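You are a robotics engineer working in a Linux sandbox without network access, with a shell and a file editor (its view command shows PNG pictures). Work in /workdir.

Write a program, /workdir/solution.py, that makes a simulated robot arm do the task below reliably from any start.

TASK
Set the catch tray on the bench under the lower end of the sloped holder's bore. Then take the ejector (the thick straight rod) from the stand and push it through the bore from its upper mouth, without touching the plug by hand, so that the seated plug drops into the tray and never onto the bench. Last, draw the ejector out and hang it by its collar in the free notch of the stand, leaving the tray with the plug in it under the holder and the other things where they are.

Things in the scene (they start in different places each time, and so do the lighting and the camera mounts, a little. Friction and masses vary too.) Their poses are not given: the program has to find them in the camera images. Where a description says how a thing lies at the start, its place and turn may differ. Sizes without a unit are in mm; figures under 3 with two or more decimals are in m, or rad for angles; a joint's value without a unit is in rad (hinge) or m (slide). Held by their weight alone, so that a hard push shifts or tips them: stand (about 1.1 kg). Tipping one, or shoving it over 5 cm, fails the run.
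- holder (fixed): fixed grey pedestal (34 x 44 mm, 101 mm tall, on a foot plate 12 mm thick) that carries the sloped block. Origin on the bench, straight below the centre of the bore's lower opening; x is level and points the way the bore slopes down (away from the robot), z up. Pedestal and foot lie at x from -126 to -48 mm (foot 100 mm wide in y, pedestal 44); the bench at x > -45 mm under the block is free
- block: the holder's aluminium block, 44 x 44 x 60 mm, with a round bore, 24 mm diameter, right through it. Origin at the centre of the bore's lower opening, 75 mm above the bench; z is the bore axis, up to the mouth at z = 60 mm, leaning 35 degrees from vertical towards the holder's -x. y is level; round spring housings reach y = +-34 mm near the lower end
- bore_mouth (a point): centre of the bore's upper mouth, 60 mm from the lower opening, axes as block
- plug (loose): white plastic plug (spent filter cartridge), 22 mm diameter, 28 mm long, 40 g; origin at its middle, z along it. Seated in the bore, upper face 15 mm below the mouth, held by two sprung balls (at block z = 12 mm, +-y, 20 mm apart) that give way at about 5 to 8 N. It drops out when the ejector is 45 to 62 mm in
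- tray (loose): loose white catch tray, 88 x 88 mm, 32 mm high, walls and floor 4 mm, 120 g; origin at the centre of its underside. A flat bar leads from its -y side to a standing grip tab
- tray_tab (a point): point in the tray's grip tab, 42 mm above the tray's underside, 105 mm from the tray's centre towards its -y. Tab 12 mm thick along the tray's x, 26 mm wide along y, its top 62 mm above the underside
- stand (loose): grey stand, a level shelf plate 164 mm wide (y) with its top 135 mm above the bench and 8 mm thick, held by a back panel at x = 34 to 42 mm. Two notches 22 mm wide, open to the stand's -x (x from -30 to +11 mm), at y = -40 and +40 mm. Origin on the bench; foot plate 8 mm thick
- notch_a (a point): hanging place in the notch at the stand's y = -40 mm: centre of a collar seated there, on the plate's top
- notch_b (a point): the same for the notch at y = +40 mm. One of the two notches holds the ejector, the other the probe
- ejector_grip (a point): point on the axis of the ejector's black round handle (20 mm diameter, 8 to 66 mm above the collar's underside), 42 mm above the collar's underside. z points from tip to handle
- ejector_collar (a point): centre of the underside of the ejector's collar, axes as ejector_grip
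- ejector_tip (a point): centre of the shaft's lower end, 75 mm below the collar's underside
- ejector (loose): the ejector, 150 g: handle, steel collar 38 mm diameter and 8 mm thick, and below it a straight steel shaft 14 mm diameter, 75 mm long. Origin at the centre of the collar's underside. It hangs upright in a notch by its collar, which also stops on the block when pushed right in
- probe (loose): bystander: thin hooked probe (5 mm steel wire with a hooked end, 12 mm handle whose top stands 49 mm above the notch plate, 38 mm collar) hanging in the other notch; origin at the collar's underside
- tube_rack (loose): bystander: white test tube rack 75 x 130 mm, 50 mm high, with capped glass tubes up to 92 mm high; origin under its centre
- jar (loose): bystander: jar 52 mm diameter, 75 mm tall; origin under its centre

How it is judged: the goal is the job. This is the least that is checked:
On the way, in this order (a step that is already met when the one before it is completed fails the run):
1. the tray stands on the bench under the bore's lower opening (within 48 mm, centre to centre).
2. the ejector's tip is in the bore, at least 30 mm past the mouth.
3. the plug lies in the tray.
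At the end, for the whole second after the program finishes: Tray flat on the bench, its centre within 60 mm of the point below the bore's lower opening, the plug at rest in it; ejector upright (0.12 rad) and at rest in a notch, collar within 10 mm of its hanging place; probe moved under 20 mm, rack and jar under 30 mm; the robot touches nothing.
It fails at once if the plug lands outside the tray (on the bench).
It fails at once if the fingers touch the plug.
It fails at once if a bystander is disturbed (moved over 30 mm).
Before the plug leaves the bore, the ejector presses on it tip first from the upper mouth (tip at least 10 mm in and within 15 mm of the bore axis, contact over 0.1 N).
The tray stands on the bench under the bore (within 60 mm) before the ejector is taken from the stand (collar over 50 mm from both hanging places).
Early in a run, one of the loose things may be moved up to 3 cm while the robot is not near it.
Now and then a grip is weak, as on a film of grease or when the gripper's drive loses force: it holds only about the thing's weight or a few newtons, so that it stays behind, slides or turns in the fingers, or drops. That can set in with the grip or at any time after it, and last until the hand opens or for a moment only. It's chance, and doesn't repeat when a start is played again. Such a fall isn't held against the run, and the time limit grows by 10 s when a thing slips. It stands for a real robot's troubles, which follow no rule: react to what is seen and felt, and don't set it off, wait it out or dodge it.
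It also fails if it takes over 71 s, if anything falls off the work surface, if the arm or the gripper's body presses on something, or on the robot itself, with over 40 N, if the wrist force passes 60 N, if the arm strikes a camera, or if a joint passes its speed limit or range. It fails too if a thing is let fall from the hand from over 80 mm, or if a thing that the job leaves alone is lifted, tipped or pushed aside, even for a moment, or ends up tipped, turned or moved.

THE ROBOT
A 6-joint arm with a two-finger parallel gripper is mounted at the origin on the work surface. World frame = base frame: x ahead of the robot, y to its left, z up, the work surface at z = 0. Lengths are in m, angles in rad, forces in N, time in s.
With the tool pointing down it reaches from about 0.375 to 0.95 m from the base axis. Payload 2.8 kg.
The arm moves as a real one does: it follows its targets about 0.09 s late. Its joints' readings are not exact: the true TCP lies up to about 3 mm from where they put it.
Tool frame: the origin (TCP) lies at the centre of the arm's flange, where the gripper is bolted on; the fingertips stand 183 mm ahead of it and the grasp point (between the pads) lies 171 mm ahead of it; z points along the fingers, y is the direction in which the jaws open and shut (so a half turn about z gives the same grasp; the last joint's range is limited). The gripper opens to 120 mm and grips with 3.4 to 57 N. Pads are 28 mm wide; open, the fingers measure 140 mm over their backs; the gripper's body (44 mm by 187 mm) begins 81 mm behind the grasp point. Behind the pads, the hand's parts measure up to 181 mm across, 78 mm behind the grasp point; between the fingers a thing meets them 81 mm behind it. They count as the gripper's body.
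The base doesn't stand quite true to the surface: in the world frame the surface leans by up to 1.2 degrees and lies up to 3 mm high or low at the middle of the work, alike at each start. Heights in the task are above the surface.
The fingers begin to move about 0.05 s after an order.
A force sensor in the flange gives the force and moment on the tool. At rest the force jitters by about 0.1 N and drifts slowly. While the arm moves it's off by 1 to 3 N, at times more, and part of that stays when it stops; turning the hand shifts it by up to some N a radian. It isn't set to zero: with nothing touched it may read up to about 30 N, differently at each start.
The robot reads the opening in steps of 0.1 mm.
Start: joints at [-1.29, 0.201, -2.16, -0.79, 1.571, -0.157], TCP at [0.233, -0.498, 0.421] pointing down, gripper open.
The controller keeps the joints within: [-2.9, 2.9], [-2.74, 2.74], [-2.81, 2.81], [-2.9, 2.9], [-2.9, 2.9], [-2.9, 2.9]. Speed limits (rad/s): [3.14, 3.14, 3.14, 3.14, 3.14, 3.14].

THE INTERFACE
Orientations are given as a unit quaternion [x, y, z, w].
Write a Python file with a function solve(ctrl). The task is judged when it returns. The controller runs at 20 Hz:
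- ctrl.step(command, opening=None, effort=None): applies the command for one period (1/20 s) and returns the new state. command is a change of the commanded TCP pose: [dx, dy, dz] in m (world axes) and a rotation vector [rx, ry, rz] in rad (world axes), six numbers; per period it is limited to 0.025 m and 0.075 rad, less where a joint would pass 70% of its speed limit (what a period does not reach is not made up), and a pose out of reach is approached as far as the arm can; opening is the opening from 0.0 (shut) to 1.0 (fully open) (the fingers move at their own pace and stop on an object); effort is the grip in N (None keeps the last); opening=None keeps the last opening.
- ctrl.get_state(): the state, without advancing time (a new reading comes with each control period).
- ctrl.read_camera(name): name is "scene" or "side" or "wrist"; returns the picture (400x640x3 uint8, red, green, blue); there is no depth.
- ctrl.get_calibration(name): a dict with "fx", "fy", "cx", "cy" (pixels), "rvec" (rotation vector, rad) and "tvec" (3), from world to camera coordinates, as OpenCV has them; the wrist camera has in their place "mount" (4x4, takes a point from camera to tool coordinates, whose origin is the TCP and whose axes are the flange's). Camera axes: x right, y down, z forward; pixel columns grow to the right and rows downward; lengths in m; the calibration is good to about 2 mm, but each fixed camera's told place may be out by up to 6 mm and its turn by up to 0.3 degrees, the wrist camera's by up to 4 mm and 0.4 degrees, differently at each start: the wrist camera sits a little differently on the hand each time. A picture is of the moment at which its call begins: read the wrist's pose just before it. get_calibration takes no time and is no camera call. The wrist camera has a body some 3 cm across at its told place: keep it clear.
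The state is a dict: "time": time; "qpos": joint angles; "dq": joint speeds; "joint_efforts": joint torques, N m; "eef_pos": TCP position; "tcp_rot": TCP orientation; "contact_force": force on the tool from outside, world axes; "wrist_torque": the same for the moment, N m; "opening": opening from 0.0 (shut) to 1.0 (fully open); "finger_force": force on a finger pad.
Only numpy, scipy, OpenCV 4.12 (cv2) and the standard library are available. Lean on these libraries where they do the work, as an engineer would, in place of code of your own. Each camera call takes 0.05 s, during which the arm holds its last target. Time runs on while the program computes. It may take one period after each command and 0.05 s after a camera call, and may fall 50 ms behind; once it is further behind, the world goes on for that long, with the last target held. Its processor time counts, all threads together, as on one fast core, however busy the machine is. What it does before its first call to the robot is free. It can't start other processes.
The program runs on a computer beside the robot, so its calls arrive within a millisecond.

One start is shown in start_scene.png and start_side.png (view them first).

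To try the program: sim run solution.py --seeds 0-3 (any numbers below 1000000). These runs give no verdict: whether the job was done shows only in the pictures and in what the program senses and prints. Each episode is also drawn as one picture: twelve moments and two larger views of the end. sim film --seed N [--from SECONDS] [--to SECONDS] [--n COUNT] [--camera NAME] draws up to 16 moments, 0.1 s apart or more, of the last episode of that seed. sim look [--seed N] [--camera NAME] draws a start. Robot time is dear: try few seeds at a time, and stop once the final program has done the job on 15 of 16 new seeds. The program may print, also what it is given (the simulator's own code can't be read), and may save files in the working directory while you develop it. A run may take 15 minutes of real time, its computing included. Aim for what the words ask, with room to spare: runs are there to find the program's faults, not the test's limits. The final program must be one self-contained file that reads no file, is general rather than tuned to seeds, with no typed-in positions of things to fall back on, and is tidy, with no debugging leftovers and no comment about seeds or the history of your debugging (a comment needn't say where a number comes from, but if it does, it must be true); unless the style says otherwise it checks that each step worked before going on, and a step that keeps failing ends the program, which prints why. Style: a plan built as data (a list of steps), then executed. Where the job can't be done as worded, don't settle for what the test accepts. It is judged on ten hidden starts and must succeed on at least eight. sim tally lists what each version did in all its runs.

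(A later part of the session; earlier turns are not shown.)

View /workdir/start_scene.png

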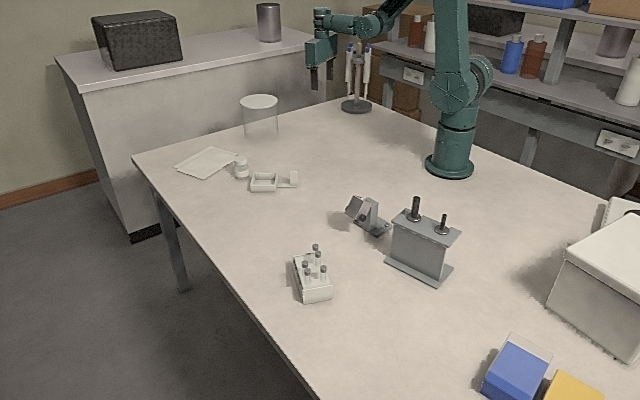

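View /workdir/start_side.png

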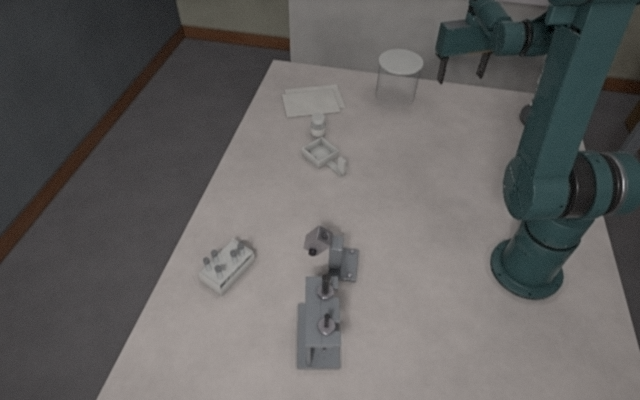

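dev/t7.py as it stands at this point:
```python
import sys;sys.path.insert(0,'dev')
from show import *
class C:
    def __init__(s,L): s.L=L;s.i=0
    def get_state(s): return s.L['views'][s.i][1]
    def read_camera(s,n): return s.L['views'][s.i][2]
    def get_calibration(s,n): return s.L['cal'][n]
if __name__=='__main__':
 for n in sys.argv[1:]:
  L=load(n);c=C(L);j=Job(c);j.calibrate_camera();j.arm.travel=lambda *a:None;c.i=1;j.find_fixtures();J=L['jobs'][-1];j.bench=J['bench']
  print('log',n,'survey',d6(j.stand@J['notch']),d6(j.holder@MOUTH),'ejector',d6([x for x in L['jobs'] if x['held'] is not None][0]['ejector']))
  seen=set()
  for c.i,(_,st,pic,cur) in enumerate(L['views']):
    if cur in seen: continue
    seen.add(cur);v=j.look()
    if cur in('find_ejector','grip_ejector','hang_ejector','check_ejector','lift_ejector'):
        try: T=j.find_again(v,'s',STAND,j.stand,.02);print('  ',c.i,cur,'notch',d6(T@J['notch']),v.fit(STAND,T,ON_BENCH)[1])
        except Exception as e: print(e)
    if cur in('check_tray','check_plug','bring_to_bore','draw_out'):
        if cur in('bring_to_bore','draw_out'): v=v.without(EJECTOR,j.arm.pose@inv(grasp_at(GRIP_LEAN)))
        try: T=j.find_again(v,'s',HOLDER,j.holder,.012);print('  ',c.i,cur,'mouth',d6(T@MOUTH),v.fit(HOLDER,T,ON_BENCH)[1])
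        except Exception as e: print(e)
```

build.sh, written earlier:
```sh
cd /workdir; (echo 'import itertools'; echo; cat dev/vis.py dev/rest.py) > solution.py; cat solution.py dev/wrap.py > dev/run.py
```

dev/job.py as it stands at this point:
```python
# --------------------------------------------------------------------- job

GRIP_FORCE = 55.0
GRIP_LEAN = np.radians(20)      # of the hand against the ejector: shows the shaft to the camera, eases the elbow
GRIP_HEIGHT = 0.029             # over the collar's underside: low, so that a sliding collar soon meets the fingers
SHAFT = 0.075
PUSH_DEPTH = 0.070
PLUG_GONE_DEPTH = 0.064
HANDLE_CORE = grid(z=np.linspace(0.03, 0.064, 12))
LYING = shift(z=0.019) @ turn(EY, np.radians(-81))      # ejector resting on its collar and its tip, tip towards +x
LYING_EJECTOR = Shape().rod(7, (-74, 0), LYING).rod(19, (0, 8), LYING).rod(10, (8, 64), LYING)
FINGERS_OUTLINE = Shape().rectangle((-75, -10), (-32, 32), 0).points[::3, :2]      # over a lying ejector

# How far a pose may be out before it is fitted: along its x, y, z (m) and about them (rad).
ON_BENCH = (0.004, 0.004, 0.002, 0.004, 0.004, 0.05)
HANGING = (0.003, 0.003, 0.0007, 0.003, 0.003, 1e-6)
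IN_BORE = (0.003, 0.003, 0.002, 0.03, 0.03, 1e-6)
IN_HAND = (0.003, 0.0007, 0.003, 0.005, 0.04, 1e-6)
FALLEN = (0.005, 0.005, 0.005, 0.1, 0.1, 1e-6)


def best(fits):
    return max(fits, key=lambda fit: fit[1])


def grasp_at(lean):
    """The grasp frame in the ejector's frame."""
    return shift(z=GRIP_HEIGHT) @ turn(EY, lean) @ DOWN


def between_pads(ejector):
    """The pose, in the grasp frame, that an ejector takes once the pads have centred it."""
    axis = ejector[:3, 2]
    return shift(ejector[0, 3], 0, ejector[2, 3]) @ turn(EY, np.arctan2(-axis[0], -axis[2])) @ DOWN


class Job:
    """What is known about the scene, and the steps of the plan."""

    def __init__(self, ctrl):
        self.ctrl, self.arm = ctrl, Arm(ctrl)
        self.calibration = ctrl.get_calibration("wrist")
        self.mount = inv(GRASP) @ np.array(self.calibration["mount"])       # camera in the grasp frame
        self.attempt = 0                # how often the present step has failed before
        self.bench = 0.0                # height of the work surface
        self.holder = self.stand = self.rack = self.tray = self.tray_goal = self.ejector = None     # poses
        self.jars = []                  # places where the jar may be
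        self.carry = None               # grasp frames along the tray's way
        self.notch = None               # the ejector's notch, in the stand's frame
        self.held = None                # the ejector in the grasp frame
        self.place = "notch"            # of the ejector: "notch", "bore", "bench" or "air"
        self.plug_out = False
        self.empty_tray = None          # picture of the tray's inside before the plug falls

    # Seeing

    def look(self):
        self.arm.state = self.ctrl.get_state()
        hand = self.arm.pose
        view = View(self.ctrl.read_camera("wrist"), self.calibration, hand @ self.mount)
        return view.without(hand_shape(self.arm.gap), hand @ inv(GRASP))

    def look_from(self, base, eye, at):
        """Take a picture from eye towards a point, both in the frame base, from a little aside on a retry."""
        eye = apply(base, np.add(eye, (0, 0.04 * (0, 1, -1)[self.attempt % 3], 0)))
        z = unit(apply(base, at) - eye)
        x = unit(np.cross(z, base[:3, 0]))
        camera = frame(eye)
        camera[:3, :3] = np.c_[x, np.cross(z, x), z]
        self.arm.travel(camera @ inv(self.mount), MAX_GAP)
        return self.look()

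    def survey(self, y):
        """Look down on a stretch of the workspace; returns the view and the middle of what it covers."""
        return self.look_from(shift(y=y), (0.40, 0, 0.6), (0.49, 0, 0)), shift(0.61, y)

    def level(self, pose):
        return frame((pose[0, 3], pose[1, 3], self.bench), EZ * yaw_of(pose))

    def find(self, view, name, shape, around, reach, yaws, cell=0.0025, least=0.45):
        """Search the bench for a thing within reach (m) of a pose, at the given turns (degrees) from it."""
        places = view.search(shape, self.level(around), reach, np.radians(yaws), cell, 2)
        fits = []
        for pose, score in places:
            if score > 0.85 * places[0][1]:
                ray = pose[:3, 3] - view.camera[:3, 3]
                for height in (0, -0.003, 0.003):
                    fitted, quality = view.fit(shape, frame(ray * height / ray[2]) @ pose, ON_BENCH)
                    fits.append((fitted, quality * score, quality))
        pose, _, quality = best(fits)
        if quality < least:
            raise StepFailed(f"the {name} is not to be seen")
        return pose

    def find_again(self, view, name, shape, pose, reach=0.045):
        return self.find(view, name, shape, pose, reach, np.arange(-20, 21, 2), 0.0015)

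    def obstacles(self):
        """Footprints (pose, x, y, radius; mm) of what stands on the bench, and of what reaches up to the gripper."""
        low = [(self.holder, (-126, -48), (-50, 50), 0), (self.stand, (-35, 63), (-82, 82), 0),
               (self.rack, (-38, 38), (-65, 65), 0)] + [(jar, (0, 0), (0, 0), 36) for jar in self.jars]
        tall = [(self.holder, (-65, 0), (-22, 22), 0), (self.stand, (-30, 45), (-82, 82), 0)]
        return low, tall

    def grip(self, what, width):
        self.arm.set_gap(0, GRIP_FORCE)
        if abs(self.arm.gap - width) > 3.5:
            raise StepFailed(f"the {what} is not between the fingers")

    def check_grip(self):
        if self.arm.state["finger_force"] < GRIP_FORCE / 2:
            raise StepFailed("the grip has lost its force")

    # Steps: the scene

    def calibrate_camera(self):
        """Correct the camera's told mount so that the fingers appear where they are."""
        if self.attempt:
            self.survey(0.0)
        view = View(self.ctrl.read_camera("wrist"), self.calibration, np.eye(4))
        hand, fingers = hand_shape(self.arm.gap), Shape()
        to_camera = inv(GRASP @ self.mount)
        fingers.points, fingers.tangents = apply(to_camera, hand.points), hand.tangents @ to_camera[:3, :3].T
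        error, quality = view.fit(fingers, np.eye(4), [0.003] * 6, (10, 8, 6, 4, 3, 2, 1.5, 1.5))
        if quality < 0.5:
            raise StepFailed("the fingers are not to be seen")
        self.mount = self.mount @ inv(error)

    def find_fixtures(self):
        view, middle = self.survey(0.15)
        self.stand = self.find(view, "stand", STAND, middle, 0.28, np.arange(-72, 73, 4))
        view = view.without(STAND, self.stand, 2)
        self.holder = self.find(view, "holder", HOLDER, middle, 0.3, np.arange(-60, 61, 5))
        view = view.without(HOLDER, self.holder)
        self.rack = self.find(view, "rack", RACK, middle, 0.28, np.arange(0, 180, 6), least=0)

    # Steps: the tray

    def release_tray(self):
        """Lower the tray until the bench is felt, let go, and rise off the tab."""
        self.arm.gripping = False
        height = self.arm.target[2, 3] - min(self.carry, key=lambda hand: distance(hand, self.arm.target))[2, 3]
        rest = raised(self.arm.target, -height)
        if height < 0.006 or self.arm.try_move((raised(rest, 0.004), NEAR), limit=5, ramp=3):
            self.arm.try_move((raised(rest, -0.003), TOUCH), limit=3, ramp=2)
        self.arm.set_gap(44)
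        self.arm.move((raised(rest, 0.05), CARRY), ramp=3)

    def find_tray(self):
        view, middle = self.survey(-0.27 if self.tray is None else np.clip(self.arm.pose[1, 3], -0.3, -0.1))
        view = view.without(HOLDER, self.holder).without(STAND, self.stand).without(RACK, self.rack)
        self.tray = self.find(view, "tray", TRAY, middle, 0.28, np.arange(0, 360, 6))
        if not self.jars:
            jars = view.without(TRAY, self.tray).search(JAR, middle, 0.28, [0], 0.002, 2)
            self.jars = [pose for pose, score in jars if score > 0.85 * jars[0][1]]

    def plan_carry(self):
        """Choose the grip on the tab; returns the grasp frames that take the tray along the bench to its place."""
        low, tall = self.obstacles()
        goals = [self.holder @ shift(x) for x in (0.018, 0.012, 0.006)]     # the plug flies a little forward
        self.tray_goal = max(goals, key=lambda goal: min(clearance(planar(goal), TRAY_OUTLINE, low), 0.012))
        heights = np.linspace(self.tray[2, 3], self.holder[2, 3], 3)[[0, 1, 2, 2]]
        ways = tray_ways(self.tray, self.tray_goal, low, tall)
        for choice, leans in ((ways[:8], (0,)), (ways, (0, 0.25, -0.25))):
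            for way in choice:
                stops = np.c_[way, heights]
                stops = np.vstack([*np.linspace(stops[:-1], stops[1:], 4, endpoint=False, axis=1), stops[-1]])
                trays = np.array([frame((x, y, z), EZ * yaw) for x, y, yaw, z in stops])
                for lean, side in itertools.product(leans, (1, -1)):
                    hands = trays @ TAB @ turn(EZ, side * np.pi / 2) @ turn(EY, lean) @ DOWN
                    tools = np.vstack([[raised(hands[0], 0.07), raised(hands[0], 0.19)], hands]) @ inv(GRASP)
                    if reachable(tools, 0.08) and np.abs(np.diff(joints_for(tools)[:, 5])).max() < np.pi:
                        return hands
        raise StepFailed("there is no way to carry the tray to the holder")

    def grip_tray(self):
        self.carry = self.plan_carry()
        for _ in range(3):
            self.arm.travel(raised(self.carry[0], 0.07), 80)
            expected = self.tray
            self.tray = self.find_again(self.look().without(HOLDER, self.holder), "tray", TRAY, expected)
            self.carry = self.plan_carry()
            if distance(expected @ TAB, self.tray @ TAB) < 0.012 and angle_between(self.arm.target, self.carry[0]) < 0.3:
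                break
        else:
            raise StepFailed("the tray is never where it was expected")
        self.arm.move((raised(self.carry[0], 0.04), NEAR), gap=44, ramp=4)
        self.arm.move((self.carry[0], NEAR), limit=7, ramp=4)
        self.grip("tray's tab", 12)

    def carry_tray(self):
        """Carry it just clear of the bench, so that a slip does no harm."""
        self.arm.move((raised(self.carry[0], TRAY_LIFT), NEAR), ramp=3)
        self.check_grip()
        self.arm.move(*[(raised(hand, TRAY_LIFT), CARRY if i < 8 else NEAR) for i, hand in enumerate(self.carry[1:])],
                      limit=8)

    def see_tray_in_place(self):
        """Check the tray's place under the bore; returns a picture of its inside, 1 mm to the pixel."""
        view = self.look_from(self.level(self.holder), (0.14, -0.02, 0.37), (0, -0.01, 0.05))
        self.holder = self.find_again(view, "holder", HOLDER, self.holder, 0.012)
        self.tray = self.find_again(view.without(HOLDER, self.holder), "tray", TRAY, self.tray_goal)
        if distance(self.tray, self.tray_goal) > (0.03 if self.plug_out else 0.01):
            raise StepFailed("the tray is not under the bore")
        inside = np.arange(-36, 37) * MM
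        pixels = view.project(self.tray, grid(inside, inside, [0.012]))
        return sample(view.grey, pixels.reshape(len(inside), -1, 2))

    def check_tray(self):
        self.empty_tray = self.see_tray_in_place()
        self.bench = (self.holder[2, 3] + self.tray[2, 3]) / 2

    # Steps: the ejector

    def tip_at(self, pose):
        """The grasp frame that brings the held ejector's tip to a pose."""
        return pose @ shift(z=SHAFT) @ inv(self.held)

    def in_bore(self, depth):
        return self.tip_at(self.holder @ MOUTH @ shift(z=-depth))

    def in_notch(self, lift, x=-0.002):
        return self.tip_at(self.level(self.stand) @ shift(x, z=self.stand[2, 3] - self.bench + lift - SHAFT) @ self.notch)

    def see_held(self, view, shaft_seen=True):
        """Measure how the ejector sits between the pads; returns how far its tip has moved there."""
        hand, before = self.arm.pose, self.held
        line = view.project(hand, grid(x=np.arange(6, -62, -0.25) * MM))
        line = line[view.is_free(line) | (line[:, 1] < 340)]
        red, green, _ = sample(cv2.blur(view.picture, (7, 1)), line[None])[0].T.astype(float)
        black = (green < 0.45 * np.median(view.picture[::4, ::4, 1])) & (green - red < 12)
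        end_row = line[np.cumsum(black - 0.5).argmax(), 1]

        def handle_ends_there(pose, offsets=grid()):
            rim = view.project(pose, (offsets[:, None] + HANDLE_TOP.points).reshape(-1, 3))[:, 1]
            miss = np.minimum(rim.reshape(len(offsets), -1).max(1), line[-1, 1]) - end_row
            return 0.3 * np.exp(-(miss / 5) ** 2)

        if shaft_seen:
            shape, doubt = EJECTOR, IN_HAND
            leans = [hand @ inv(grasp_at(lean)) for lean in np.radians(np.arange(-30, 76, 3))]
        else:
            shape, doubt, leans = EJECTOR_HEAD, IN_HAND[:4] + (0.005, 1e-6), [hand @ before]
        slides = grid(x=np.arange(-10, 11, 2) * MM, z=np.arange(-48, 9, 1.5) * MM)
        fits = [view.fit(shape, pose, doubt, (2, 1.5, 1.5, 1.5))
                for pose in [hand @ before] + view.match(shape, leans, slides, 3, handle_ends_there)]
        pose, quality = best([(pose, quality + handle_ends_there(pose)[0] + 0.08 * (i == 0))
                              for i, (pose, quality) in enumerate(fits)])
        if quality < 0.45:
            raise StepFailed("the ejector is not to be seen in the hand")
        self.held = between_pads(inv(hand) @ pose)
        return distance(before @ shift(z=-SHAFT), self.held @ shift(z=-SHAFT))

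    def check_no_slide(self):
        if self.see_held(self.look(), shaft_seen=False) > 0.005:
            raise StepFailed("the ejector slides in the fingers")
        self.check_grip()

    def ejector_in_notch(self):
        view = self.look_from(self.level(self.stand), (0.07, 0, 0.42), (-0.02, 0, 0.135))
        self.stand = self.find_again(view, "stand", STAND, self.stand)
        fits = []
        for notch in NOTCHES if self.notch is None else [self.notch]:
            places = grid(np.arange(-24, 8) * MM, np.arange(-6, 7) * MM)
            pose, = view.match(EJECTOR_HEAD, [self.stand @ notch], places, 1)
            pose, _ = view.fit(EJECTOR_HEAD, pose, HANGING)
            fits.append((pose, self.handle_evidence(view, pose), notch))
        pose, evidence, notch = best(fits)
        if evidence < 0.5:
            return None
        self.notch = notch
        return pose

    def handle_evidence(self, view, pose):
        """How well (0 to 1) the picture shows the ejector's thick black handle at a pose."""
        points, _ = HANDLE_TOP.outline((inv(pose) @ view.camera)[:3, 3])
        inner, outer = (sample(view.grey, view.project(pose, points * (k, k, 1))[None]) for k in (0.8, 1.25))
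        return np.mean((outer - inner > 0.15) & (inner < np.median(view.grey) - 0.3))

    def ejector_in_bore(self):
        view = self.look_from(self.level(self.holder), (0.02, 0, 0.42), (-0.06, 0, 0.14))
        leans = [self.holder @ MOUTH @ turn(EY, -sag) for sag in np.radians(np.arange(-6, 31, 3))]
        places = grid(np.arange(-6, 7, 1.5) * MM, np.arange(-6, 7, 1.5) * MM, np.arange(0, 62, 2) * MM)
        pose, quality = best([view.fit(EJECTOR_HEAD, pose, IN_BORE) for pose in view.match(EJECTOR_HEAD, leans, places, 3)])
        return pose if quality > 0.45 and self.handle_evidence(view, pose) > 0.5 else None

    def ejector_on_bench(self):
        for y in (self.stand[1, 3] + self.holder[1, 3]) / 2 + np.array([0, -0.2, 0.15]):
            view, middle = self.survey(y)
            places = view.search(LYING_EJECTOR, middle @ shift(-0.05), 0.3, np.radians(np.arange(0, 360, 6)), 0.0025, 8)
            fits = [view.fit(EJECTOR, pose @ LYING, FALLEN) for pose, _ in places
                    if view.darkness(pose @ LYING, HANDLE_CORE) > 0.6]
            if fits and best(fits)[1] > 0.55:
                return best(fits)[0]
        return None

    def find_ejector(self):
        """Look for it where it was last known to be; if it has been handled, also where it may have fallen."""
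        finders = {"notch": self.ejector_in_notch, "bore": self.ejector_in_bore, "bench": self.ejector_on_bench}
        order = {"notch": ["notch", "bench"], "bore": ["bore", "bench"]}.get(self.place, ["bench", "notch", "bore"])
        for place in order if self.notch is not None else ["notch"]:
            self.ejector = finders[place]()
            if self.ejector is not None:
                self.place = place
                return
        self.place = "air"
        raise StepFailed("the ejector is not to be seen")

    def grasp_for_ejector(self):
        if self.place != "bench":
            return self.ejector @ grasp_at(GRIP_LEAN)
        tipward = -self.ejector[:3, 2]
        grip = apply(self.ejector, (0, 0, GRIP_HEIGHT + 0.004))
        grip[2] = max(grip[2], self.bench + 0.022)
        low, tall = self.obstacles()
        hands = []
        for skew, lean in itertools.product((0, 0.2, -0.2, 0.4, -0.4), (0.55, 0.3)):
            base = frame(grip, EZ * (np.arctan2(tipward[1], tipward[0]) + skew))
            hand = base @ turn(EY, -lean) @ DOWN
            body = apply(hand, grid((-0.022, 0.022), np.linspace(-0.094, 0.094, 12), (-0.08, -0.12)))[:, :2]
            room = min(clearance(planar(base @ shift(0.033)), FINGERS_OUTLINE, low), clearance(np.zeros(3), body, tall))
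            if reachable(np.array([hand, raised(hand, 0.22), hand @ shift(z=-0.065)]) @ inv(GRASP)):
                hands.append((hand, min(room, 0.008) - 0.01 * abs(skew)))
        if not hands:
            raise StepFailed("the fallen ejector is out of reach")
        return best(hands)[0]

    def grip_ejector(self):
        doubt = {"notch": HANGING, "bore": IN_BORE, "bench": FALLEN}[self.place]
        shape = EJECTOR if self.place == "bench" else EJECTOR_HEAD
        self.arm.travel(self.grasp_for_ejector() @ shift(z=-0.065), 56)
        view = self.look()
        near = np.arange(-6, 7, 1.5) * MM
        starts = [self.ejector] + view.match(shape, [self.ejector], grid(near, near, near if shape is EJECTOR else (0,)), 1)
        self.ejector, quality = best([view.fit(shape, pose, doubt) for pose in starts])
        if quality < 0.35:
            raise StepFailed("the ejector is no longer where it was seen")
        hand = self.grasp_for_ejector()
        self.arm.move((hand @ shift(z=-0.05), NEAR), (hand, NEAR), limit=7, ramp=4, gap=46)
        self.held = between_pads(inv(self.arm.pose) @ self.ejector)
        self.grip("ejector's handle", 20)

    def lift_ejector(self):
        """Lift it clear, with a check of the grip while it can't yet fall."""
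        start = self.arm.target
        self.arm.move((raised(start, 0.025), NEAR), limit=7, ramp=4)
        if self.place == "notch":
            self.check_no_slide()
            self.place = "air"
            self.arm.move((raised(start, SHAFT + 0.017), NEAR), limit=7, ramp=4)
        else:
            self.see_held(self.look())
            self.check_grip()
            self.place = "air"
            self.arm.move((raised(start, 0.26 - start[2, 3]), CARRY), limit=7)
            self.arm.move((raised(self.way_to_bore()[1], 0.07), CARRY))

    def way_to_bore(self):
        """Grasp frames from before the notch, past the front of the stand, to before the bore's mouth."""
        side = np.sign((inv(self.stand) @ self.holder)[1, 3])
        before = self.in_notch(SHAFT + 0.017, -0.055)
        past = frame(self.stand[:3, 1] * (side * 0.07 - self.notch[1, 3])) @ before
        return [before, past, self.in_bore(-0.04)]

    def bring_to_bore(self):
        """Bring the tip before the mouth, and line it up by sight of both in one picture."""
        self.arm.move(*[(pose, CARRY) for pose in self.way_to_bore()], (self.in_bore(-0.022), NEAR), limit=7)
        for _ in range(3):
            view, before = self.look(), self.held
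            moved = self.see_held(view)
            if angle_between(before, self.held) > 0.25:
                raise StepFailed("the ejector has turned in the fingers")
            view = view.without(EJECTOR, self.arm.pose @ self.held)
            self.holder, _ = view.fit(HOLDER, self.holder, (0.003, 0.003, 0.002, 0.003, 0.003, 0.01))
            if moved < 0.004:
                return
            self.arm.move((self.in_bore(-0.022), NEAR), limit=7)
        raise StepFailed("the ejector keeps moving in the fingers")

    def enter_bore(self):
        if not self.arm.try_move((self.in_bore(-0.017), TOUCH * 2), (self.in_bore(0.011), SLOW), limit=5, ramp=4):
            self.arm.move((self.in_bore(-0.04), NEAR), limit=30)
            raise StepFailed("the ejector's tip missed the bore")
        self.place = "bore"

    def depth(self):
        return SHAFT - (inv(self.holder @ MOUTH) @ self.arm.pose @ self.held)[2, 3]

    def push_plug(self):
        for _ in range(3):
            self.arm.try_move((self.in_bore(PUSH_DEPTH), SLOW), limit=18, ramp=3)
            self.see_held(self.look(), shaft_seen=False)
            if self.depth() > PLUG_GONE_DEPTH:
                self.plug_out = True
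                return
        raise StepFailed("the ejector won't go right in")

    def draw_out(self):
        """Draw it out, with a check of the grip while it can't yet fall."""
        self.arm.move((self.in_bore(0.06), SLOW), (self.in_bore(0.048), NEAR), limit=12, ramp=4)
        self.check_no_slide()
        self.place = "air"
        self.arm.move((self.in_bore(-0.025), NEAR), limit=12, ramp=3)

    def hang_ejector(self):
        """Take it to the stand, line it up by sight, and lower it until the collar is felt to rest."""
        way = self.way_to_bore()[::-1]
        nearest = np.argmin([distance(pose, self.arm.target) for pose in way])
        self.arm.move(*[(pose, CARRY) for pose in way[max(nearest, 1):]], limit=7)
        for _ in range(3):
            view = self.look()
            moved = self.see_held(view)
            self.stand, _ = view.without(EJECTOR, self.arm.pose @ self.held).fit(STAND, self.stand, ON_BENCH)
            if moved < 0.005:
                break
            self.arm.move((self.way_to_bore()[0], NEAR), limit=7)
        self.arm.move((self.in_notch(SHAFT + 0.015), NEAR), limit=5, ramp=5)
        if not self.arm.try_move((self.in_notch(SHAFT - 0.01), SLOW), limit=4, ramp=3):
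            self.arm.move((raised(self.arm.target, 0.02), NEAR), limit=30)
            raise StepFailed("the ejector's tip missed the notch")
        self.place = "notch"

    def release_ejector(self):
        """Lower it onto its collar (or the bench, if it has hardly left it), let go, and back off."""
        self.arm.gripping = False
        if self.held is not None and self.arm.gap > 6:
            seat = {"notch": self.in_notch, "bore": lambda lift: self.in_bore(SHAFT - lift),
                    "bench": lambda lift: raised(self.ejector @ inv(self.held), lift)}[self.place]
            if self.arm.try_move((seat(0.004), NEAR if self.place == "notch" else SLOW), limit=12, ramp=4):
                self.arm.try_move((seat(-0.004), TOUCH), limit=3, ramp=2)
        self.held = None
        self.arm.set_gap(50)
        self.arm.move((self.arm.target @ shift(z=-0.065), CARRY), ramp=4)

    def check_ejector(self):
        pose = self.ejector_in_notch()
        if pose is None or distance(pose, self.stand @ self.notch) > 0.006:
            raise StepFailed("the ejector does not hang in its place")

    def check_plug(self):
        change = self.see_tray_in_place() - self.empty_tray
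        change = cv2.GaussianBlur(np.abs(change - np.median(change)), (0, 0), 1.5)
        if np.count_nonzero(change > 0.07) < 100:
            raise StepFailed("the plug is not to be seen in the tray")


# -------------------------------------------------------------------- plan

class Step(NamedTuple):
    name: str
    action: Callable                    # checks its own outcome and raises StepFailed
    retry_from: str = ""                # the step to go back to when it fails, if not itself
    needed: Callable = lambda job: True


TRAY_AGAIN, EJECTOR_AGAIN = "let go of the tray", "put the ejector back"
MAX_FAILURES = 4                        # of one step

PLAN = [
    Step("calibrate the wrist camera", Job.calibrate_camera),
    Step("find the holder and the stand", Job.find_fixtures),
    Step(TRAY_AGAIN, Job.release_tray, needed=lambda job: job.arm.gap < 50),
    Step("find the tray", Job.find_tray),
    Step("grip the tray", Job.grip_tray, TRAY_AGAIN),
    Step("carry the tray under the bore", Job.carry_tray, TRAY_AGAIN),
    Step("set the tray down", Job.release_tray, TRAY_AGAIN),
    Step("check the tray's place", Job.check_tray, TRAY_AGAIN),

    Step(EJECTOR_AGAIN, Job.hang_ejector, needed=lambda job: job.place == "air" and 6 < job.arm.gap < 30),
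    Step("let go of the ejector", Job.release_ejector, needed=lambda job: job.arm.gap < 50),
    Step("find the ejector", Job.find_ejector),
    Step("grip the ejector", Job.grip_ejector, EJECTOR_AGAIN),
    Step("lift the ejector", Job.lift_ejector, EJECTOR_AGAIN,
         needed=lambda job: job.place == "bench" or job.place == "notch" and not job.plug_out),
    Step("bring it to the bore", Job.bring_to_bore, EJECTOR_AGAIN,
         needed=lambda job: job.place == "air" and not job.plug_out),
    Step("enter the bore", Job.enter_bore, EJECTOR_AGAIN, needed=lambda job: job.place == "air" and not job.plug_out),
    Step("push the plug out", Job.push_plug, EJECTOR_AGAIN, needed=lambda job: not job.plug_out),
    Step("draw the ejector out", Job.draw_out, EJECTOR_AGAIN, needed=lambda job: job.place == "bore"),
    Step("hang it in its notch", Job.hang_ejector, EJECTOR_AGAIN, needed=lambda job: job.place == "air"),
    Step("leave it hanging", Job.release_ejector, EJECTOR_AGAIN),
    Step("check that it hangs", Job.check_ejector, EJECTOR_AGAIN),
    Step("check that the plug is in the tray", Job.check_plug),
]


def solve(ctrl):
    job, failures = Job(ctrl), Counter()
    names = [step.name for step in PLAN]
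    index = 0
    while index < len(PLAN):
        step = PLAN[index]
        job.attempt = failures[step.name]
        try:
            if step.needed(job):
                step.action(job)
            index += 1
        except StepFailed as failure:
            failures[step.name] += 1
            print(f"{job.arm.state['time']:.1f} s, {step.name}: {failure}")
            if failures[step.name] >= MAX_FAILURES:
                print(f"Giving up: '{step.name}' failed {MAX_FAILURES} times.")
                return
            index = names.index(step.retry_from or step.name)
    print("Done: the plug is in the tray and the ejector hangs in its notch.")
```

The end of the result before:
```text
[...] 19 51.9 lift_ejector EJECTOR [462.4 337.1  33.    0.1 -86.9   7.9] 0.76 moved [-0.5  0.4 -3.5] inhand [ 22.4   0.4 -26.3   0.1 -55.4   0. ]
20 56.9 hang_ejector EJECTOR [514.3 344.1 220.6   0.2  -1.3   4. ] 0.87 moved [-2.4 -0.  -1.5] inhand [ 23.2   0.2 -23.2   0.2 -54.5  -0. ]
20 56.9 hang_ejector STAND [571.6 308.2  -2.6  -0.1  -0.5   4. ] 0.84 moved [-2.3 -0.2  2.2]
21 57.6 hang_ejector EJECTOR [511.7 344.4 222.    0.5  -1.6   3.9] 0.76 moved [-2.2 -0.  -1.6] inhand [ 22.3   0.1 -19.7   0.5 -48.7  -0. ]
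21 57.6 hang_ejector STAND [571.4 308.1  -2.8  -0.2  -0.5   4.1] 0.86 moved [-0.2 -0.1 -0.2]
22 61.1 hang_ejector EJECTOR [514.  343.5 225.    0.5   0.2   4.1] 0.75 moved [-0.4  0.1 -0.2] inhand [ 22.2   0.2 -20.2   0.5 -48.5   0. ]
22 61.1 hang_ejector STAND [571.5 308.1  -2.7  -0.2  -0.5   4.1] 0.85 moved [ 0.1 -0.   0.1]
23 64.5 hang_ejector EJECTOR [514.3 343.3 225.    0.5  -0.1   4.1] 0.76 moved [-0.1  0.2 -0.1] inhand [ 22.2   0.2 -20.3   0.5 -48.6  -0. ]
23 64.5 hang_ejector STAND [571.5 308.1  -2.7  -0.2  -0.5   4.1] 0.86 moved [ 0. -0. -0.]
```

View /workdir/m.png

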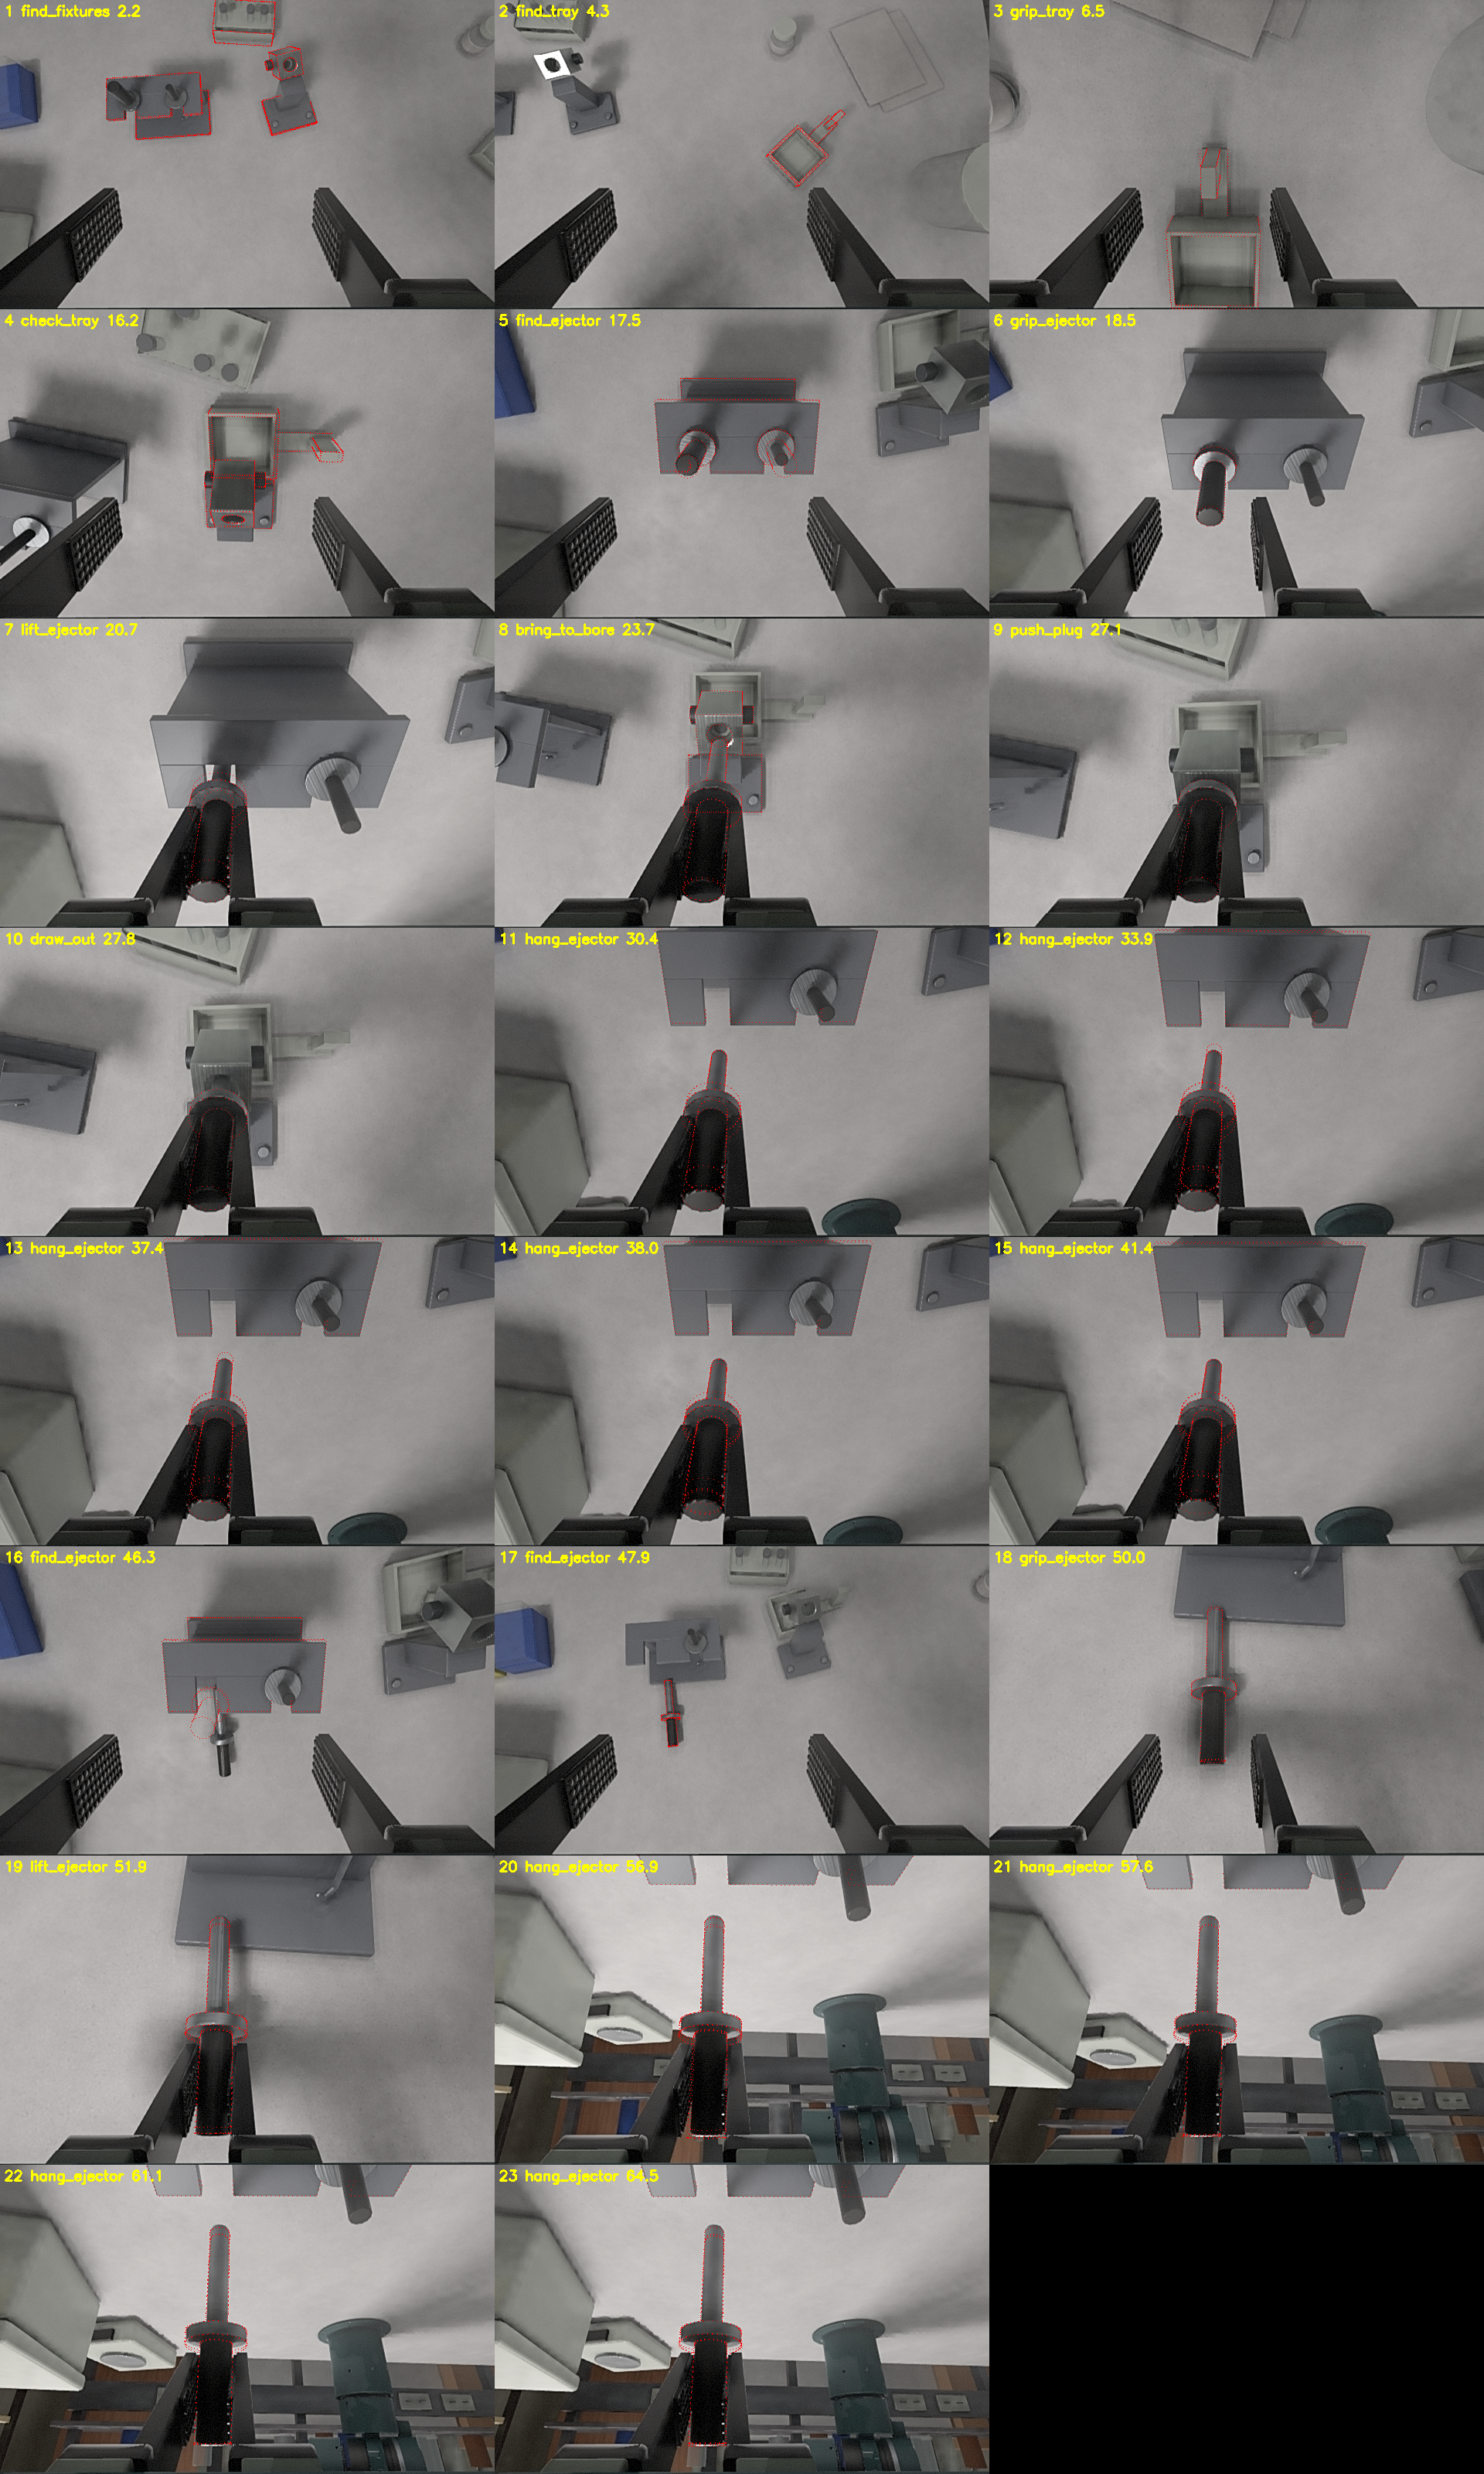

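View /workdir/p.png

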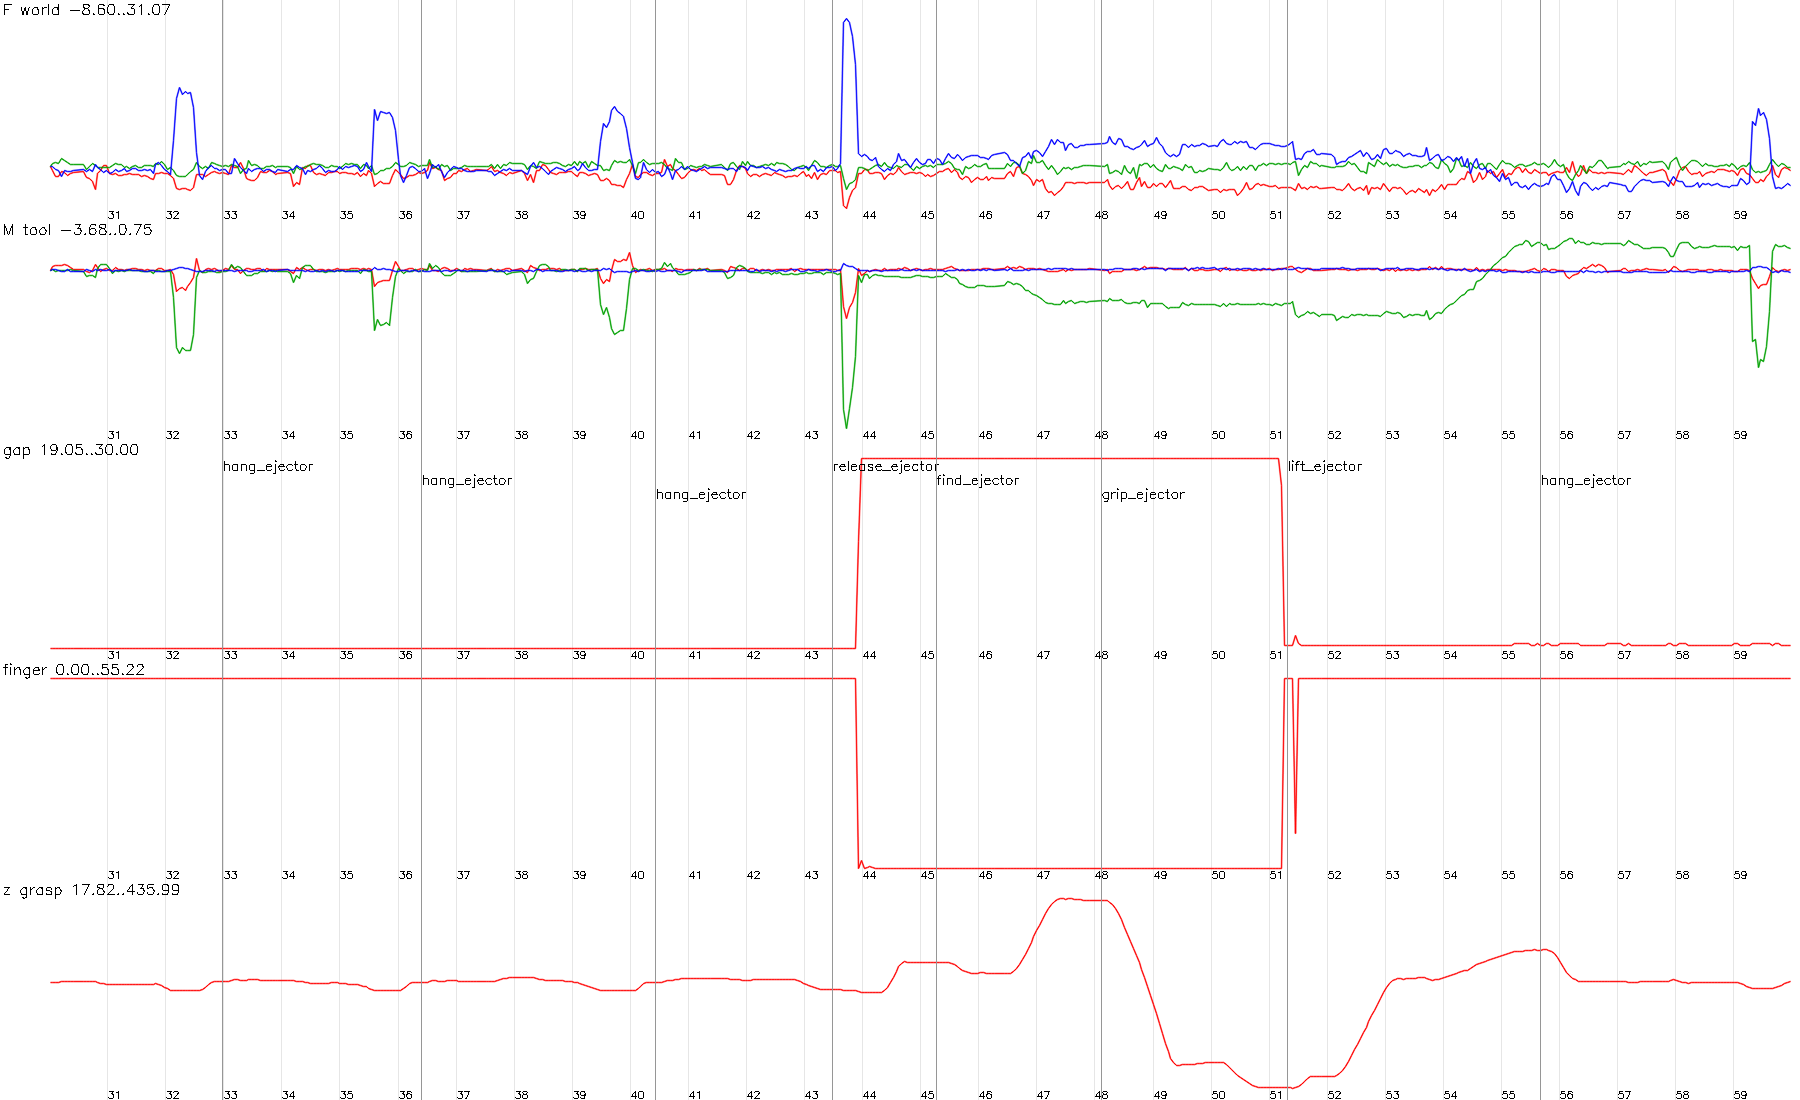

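```bash
cd /workdir; python3 - <<'E'
j=open('dev/job.py').read()
j=j.replace('''            rim = view.project(pose, (offsets[:, None] + HANDLE_TOP.points).reshape(-1, 3))[:, 1]
            miss = np.minimum(rim.reshape(len(offsets), -1).max(1), line[-1, 1]) - end_row
            return 0.3 * np.exp(-(miss / 5) ** 2)
''','''            """The black stretch ends somewhere on the handle's top face, which may shine."""
            rim = view.project(pose, (offsets[:, None] + HANDLE_TOP.points).reshape(-1, 3))[:, 1]
            rim = np.minimum(rim.reshape(len(offsets), -1), line[-1, 1])
            return 0.25 * np.exp(-((np.clip(end_row, rim.min(1), rim.max(1)) - end_row) / 6) ** 2)
''')
j=j.replace("+ 0.08 * (i == 0)","+ 0.1 * (i == 0)")
j=j.replace("fit(STAND, self.stand, ON_BENCH)","fit(STAND, self.stand, SEEN_BEFORE)").replace("fit(HOLDER, self.holder, (0.003, 0.003, 0.002, 0.003, 0.003, 0.01))","fit(HOLDER, self.holder, SEEN_BEFORE)")
j=j.replace("HANGING = ","SEEN_BEFORE = (0.002, 0.002, 0.001, 0.002, 0.002, 0.01)\nHANGING = ")
a=j.index("        self.arm.move((self.in_notch(SHAFT + 0.015)");b=j.index("    def check_ejector")
j=j[:a]+'''        x = -0.008 - 0.004 * self.attempt               # the notch has room towards its open side
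        self.arm.move((self.in_notch(SHAFT + 0.015, x), NEAR), limit=5, ramp=5)
        if not self.arm.try_move((self.in_notch(SHAFT - 0.015, x), SLOW), limit=4, ramp=3):
            self.arm.move((raised(self.arm.target, 0.025), NEAR), limit=40)
            raise StepFailed("the ejector's tip missed the notch")
        self.place = "notch"

    def seat_ejector(self):
        """Lower it until it is felt to rest on its collar, or on the bench if it has hardly left that."""
        def seat(lift):
            if self.place == "bench":
                return raised(self.ejector @ inv(self.held), lift)
            return self.in_notch(lift) if self.place == "notch" else self.in_bore(SHAFT - lift)

        speed = NEAR if self.place == "notch" else SLOW
        if distance(seat(0), self.arm.pose) < 0.003 or self.arm.try_move((seat(0.004), speed), limit=12, ramp=4):
            self.arm.try_move((seat(-0.005), TOUCH), limit=3, ramp=2)
        elif self.place != "bench":
            self.see_held(self.look(), shaft_seen=False)
            if distance(seat(0), self.arm.pose) > 0.03:
                self.arm.move((seat(SHAFT + 0.025), NEAR), limit=40)
                self.place = "air"
                raise StepFailed("the ejector stuck before its collar came to rest")

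    def release_ejector(self):
        self.arm.gripping = False
        if self.held is not None and self.arm.gap > 15:
            self.seat_ejector()
        self.held = None
        self.arm.set_gap(52)
        self.arm.move((self.arm.target @ shift(z=-0.065), CARRY), ramp=4)

'''+j[b:]
j=j.replace('Step("let go of the ejector", Job.release_ejector, needed=lambda job: job.arm.gap < 50)','Step("let go of the ejector", Job.release_ejector, EJECTOR_AGAIN, needed=lambda job: job.arm.gap < 50)').replace('job.place == "air" and 6 < job.arm.gap < 30','job.place == "air" and 15 < job.arm.gap < 30')
j=j.replace('"""Take it to the stand, line it up by sight, and lower it until the collar is felt to rest."""','"""Take it to the stand, line it up by sight, and lower its tip into the notch."""')
open('dev/job.py','w').write(j)
E
sh dev/build.sh; cat > dev/t12.py <<'E'
import sys;sys.path.insert(0,'dev')
from t7 import *
for n in sys.argv[1:]:
    L=load(n);c=C(L);j=Job(c);j.calibrate_camera();print('log',n)
    for c.i,(_,st,pic,cur) in enumerate(L['views']):
        if cur in('lift_ejector','bring_to_bore','push_plug','draw_out','hang_ejector'):
            if cur=='lift_ejector': k=max(i for i,(t,m) in enumerate(L['marks']) if t<=st['time']);j.held=L['jobs'][k]['held'];print(' start',d6(DOWN@j.held))
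            m=j.see_held(j.look(),cur in('bring_to_bore','hang_ejector'));print('  ',c.i,cur,round(m*1e3,1),d6(DOWN@j.held)[[0,2,4]])
E
python3 dev/t12.py 1 3 4;  sim run dev/run.py --seeds 1-4
```

```text
log 1
 start [  9.   -0.  -28.6  -0.  -19.7   0. ]
   7 lift_ejector 2.8 [  8.7 -25.8 -19.7]
   8 bring_to_bore 1.3 [  9.  -26.1 -20.5]
   9 push_plug 0.2 [  9.1 -26.  -20.5]
   10 draw_out 0.6 [  8.8 -26.5 -20.6]
   11 hang_ejector 1.5 [  8.4 -26.5 -19.6]
   12 hang_ejector 0.3 [  8.5 -26.4 -19.8]
   13 hang_ejector 0.6 [  8.6 -26.4 -20.2]
   14 hang_ejector 0.4 [  8.5 -26.4 -19.9]
   15 hang_ejector 0.2 [  8.5 -26.4 -20.1]
log 3
 start [  9.2  -0.  -27.4  -0.  -19.8   0. ]
   7 lift_ejector 2.6 [  8.2 -25.  -19.9]
   8 bring_to_bore 0.4 [  8.3 -24.7 -19.4]
   9 push_plug 0.2 [  8.4 -24.8 -19.5]
   10 draw_out 0.5 [  8.2 -25.2 -19.5]
   11 hang_ejector 1.4 [  7.8 -25.  -18.7]
   12 hang_ejector 0.5 [  8.  -24.9 -18.9]
log 4
 start [  9.3  -0.  -28.2  -0.  -19.8   0. ]
   7 lift_ejector 1.1 [  8.4 -28.6 -19.7]
   8 bring_to_bore 0.5 [  8.5 -28.1 -19.6]
   9 push_plug 1.9 [  9.2 -26.3 -19.5]
   10 draw_out 0.4 [  9.  -26.6 -19.4]
   11 hang_ejector 1.5 [  8.8 -26.2 -18.4]
   12 hang_ejector 0.3 [  8.8 -26.2 -18.1]
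   13 hang_ejector 0.9 [  9.  -26.1 -18.6]
   14 hang_ejector 0.0 [  9.  -26.  -18.6]
   15 hang_ejector 0.5 [  8.8 -26.2 -18.4]
 start [ 24.6  -0.  -23.6  -0.  -56.1   0. ]
   19 lift_ejector 2.7 [ 22.8 -25.2 -55.8]
   20 hang_ejector 3.2 [ 22.2 -26.3 -54.4]
   21 hang_ejector 2.3 [ 22.7 -25.5 -55.4]
   22 hang_ejector 0.2 [ 22.7 -25.9 -55.7]
   23 hang_ejector 0.7 [ 22.9 -25.2 -55.7]
seed 1: ran (40.7 s, 1.25 s of it while the program computed)
  peaks (forces smoothed over 0.04 s; joint_speed as a share of its limit): {'wrist_N': 9.54, 'joint_speed': 0.5}
  printed:
    Done: the plug is in the tray and the ejector hangs in its notch.
    log 6 
seed 2: ran (39.15 s, 1.3 s of it while the program computed)
  peaks (forces smoothed over 0.04 s; joint_speed as a share of its limit): {'wrist_N': 8.24, 'joint_speed': 0.58}
  printed:
    Done: the plug is in the tray and the ejector hangs in its notch.
    log 7 
seed 3: ran (39.76 s, 1.46 s of it while the program computed)
  peaks (forces smoothed over 0.04 s; joint_speed as a share of its limit): {'wrist_N': 5.52, 'joint_speed': 0.5}
  printed:
    Done: the plug is in the tray and the ejector hangs in its notch.
    log 8 
seed 4: ran (26.08 s, 2.08 s of it while the program computed)
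  peaks (forces smoothed over 0.04 s; joint_speed as a share of its limit): {'wrist_N': 2.94, 'joint_speed': 0.49}
  printed:
    7.7 s, grip the tray: the tray is never where it was expected
    13.3 s, grip the tray: the tray is never where it was expected
    19.0 s, grip the tray: the tray is never where it was expected
    24.7 s, grip the tray: the tray is never where it was expected
    Giving up: 'grip the tray' failed 4 times.
    log 5 calibrate_camera@0 find_fixtures@0 find_tray@3 grip_tray@5 find_tray@8 grip_tray@10 find_tray@13 grip_tray@16 find_tray@19 grip_tray@21
seed 1 drawn, picture: /workdir/pics/film_15_1.png
seed 2 drawn, picture: /workdir/pics/film_15_2.png
seed 3 drawn, picture: /workdir/pics/film_15_3.png
seed 4 drawn, picture: /workdir/pics/film_15_4.png
4 run
```

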